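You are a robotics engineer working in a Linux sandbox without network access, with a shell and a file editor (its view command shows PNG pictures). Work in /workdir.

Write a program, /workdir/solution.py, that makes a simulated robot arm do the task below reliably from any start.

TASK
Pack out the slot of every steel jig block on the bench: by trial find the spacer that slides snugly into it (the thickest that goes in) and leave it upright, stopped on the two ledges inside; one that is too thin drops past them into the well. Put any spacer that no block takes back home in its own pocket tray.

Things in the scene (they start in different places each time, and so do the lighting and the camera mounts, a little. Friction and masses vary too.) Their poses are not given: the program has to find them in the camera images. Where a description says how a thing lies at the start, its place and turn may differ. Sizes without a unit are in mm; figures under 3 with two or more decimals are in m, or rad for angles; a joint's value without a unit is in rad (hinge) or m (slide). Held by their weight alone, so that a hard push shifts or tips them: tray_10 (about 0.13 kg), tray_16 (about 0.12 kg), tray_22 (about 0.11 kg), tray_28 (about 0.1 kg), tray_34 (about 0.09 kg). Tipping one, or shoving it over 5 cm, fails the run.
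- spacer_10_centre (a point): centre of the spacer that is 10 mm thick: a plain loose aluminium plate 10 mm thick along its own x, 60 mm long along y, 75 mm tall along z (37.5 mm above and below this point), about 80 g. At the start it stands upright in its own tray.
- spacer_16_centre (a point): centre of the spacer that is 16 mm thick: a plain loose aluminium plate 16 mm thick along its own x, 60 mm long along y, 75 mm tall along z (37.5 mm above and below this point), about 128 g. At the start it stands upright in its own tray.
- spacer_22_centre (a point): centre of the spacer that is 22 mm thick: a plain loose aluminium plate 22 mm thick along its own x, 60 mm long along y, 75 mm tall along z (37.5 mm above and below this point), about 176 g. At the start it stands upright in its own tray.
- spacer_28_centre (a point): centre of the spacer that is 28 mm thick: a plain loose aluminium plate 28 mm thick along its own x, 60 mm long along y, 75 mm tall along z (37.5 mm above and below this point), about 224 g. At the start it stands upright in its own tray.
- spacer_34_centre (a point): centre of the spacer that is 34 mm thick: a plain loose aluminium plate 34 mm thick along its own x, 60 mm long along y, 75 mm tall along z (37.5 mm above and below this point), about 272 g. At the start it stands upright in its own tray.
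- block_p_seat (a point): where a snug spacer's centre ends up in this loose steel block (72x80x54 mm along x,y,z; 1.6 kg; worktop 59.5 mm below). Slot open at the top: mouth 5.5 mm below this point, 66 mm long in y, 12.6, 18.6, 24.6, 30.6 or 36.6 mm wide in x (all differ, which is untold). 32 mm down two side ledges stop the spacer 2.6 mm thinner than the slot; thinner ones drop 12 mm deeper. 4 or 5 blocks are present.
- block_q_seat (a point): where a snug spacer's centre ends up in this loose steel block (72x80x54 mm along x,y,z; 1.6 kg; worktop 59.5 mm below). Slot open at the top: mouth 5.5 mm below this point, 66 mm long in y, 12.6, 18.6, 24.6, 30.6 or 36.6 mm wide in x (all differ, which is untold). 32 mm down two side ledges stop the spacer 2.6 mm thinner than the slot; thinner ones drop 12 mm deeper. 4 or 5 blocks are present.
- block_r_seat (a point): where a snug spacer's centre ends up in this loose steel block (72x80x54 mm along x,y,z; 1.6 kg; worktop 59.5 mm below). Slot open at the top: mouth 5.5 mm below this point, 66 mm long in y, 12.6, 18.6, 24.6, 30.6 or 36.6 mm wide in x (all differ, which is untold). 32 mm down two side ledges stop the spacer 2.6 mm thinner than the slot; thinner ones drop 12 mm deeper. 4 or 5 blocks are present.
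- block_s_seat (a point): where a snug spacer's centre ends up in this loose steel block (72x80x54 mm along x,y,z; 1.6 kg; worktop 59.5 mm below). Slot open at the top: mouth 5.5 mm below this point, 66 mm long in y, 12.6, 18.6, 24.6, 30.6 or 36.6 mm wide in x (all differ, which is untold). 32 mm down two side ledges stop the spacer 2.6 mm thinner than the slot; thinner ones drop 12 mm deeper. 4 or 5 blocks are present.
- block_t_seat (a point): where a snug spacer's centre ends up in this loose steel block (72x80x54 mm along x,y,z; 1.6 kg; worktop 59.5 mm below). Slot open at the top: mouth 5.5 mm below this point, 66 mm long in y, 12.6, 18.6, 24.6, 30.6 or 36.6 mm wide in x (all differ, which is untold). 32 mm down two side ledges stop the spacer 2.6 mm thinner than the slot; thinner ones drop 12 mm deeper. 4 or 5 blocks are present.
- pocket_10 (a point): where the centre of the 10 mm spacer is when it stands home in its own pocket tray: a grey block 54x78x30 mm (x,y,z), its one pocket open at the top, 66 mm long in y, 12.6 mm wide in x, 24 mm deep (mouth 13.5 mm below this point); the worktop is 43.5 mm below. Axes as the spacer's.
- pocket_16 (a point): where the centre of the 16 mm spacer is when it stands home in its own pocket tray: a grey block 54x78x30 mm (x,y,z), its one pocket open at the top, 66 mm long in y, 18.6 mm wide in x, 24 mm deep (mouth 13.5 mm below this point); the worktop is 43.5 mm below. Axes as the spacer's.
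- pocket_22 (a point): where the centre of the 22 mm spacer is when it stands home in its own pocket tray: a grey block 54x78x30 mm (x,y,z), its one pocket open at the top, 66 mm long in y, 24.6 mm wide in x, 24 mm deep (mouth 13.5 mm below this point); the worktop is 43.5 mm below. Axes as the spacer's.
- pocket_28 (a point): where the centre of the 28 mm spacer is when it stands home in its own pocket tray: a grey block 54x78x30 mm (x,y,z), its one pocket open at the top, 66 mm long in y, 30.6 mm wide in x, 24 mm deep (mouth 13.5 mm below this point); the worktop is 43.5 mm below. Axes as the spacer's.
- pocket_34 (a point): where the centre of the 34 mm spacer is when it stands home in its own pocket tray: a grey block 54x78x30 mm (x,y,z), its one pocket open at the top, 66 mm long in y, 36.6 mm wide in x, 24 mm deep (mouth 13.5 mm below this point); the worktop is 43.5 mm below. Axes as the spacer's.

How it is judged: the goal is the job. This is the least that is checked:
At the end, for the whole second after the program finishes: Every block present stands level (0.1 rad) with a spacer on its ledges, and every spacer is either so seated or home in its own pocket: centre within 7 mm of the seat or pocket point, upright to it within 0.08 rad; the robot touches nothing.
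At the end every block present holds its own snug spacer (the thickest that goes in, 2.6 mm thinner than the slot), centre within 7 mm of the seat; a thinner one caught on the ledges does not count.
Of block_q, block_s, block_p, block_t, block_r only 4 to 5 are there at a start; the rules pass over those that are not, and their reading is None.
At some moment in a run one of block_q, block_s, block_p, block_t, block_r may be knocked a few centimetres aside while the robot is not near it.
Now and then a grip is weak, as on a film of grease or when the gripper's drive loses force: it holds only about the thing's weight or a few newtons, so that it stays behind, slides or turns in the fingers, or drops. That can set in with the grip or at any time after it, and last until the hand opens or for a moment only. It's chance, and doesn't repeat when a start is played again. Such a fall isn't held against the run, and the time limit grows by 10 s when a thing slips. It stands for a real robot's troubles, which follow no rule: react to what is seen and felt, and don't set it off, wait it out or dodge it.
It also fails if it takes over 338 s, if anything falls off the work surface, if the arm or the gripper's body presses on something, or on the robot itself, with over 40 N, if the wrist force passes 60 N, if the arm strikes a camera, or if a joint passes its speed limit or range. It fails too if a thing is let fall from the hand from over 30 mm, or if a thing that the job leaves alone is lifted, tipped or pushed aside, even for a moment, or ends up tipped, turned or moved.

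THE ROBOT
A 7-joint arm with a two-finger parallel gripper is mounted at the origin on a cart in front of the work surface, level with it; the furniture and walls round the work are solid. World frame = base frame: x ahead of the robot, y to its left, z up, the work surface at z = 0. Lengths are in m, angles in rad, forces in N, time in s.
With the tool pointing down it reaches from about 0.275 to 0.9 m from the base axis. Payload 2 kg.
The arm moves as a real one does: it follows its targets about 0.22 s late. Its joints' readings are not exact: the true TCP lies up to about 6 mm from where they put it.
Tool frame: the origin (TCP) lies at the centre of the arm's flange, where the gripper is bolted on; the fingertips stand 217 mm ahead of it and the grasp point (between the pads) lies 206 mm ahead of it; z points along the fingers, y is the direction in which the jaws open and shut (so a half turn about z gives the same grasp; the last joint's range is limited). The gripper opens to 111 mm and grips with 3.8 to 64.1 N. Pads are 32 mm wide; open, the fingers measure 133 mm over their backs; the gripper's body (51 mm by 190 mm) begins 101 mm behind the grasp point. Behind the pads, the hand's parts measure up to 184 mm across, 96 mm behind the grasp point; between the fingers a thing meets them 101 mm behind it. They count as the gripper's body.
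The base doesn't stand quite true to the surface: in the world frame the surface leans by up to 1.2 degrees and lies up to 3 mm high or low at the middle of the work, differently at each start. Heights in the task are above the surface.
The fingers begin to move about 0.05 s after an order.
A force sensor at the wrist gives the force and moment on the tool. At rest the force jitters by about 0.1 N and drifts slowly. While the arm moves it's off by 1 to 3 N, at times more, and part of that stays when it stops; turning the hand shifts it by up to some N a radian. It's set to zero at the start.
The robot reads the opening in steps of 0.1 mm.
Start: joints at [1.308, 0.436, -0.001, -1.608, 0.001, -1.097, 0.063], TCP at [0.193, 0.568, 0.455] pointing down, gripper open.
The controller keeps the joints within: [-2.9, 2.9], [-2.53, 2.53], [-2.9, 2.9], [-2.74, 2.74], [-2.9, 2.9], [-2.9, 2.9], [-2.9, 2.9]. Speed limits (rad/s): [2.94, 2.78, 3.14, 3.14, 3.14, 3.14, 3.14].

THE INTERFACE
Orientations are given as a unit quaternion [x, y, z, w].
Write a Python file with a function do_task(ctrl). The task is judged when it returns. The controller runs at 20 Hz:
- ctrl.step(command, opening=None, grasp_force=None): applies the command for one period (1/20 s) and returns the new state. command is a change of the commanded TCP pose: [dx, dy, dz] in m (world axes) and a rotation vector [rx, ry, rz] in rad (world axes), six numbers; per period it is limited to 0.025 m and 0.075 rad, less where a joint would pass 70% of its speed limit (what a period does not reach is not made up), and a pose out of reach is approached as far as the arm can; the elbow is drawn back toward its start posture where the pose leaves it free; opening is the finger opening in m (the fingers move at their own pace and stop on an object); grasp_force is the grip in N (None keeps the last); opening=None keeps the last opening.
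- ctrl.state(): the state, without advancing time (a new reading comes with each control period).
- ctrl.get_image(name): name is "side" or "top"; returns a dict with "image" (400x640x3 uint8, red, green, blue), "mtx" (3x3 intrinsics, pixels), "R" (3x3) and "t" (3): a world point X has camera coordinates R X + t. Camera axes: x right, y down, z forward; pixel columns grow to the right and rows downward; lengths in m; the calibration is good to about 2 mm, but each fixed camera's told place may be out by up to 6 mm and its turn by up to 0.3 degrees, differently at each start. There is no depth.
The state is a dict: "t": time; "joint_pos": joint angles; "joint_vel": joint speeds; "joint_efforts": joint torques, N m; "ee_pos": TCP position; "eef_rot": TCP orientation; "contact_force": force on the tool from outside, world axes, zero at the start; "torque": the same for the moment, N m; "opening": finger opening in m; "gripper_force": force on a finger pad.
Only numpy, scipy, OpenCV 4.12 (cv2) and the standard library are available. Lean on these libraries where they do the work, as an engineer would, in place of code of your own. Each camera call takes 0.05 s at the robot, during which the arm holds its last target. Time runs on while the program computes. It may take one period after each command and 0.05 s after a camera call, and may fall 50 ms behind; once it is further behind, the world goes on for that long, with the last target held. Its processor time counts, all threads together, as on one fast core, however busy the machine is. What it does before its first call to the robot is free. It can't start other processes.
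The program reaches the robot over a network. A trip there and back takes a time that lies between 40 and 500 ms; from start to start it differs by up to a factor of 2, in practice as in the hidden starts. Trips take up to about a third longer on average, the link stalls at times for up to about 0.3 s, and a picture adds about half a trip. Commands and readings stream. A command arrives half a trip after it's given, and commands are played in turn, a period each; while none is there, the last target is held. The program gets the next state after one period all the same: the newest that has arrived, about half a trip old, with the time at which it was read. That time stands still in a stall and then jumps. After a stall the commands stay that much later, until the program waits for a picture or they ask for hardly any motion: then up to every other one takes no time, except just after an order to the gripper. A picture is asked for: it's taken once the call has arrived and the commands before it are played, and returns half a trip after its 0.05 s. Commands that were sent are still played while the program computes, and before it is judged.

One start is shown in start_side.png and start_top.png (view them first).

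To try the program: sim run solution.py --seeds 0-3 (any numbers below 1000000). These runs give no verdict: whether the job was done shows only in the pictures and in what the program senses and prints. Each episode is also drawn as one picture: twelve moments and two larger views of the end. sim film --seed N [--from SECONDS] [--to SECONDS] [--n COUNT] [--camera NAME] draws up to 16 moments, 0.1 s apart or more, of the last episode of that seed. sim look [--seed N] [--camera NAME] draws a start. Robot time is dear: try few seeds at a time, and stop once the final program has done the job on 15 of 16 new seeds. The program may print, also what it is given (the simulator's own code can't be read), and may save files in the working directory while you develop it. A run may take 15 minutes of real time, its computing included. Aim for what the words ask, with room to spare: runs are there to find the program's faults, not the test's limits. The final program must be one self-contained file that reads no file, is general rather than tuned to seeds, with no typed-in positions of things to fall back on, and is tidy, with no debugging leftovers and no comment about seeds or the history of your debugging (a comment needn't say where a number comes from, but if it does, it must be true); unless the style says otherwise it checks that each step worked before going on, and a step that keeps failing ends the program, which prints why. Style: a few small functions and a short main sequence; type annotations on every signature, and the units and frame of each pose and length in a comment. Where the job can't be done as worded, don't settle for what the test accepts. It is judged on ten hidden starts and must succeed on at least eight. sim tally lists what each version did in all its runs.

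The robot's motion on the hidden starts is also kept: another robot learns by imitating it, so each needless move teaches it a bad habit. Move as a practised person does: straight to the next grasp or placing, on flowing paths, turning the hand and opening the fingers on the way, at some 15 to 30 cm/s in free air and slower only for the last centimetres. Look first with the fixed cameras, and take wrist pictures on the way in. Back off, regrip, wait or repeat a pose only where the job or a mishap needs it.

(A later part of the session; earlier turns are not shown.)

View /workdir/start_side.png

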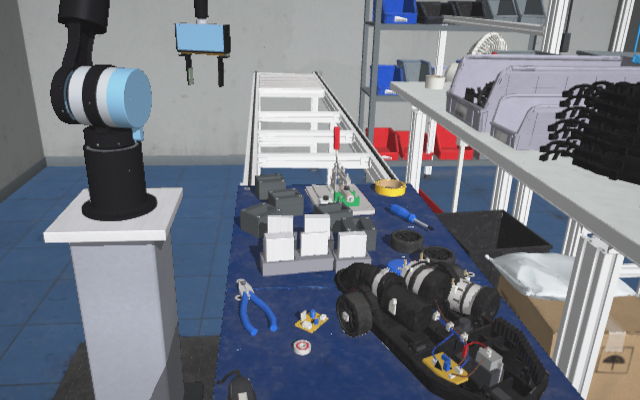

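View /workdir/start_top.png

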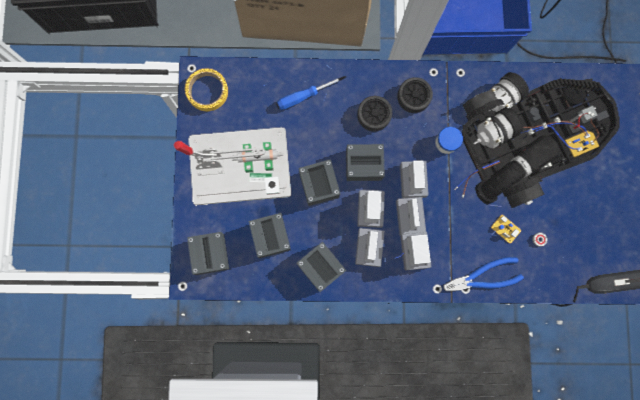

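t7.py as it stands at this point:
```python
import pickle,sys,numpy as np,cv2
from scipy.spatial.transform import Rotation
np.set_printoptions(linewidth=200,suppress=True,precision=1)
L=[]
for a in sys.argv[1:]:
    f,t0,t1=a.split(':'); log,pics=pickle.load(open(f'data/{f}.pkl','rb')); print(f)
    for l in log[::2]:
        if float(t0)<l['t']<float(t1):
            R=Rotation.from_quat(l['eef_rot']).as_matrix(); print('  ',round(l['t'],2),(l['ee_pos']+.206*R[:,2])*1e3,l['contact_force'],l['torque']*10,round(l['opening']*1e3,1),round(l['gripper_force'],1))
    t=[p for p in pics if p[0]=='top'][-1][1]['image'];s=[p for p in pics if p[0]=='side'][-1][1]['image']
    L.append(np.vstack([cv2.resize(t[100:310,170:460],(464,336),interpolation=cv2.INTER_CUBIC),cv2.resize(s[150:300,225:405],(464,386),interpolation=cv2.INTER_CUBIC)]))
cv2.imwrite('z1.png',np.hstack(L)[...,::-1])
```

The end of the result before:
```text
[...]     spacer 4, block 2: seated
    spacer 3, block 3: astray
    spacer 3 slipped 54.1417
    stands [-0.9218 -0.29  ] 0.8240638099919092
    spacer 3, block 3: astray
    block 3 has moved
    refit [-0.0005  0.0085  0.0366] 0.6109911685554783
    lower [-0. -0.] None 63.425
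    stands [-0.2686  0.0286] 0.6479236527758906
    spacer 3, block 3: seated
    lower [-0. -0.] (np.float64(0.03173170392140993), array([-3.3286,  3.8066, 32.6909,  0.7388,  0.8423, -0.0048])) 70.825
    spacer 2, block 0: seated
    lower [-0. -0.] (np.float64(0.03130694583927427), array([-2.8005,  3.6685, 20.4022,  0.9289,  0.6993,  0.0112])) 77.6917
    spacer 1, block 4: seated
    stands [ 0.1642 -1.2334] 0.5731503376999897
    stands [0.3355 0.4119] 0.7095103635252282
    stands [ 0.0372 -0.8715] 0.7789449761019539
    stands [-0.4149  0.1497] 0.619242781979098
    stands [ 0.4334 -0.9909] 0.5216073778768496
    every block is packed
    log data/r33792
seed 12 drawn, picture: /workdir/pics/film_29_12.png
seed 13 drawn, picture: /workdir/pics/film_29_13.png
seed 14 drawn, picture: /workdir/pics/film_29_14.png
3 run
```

```bash
cd /workdir; OMP_NUM_THREADS=1 python3 replay.py r33780 r33135 r33792 | grep -E "^r3"; sim film --seed 13 --from 12 --to 14.4 --n 6 --camera side; cp z1.png z2.png; python3 t7.py r33135:12:15
```

View /workdir/z2.png

View /workdir/pics/film_29_13.png

```text
r33780 0 [ 0.488 -0.161  0.004] [-0.999  0.007  0.051] 1.351836923
r33780 0 [ 0.407 -0.189  0.094] [0.085 0.178 0.98 ] 1.6107715919999999
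r33135 2 [0.499 0.004 0.014] [-0.999  0.033 -0.018] 1.4383486559999996
r33792 0 [0.461 0.073 0.032] [-0.815  0.405  0.414] 1.704077827999999
picture: /workdir/pics/part_0_13.png
r33135
   12.35 [347.5 261.4 194.9] [ 0.7  0.6 -0.1] [ 0.1  0.  -0.1] 20.6 0.0
   12.46 [347.5 261.4 194.9] [ 0.7  0.6 -0. ] [ 0.1 -0.  -0.2] 20.6 0.0
   12.56 [347.6 261.3 195. ] [ 0.7  0.5 -0.1] [ 0.1  0.1 -0.1] 20.6 0.0
   12.66 [348.1 260.8 194.9] [0.1 0.6 0.3] [ 0.4  0.6 -0.1] 21.6 0.0
   12.75 [351.3 257.7 194.5] [-0.6  1.6 -0.1] [ 0.7  0.6 -0.1] 40.6 0.0
   12.86 [360.8 248.6 193.1] [0.6 1.3 0.7] [ 0.6  0.5 -0.1] 69.5 0.0
   12.94 [372.3 237.4 190.9] [0.5 1.5 0.8] [ 0.6 -0.4 -0.2] 76.6 0.0
   13.05 [389.9 219.5 187.2] [ 0.3 -0.3  0.7] [ 0.4 -1.2 -0.1] 77.9 0.0
   13.15 [406.5 202.7 183.4] [ 0.5  0.  -0. ] [ 0.4 -1.8 -0.1] 77.9 0.0
   13.26 [424.4 184.8 179.4] [0.3 0.9 0.7] [ 0.7 -2.3 -0.1] 78.1 0.0
   13.36 [441.1 168.1 175.9] [0.3 0.7 0.6] [ 0.6 -2.9 -0.1] 78.1 0.0
   13.45 [456.4 152.6 172.7] [ 0.5 -0.1 -0.8] [ 0.9 -3.4 -0.1] 78.1 0.0
   13.51 [466.2 142.7 170.6] [-0.3 -0.3  0.1] [ 0.8 -3.7 -0.1] 78.1 0.0
   13.51 [466.2 142.7 170.6] [-0.3 -0.3  0.1] [ 0.8 -3.7 -0.1] 78.1 0.0
   13.75 [504.7 103.7 160.9] [ 3.   0.3 -0.1] [ 0.6 -6.1  0.4] 78.1 0.0
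   13.85 [510.9  95.2 157.3] [ 1.8 -0.1 -1.1] [ 1.  -5.7  0. ] 78.1 0.0
   13.96 [517.2  88.9 160.2] [-0.5  1.   0.6] [ 1.8 -3.9 -0.6] 78.1 0.0
   14.06 [531.1  78.2 160.8] [-0.1  1.2  1.4] [ 1.8 -4.9 -0.4] 78.1 0.0
   14.16 [546.3  63.4 156.3] [1.1 1.1 0.6] [ 1.6 -5.7 -0.1] 78.1 0.0
   14.26 [559.5  49.1 148.3] [1.8 0.1 0. ] [ 1.4 -6.4  0.3] 78.1 0.0
   14.36 [567.9  39.3 137. ] [ 0.4 14.2 37. ] [ 35.2  27.1 -12.2] 78.1 20.9
```

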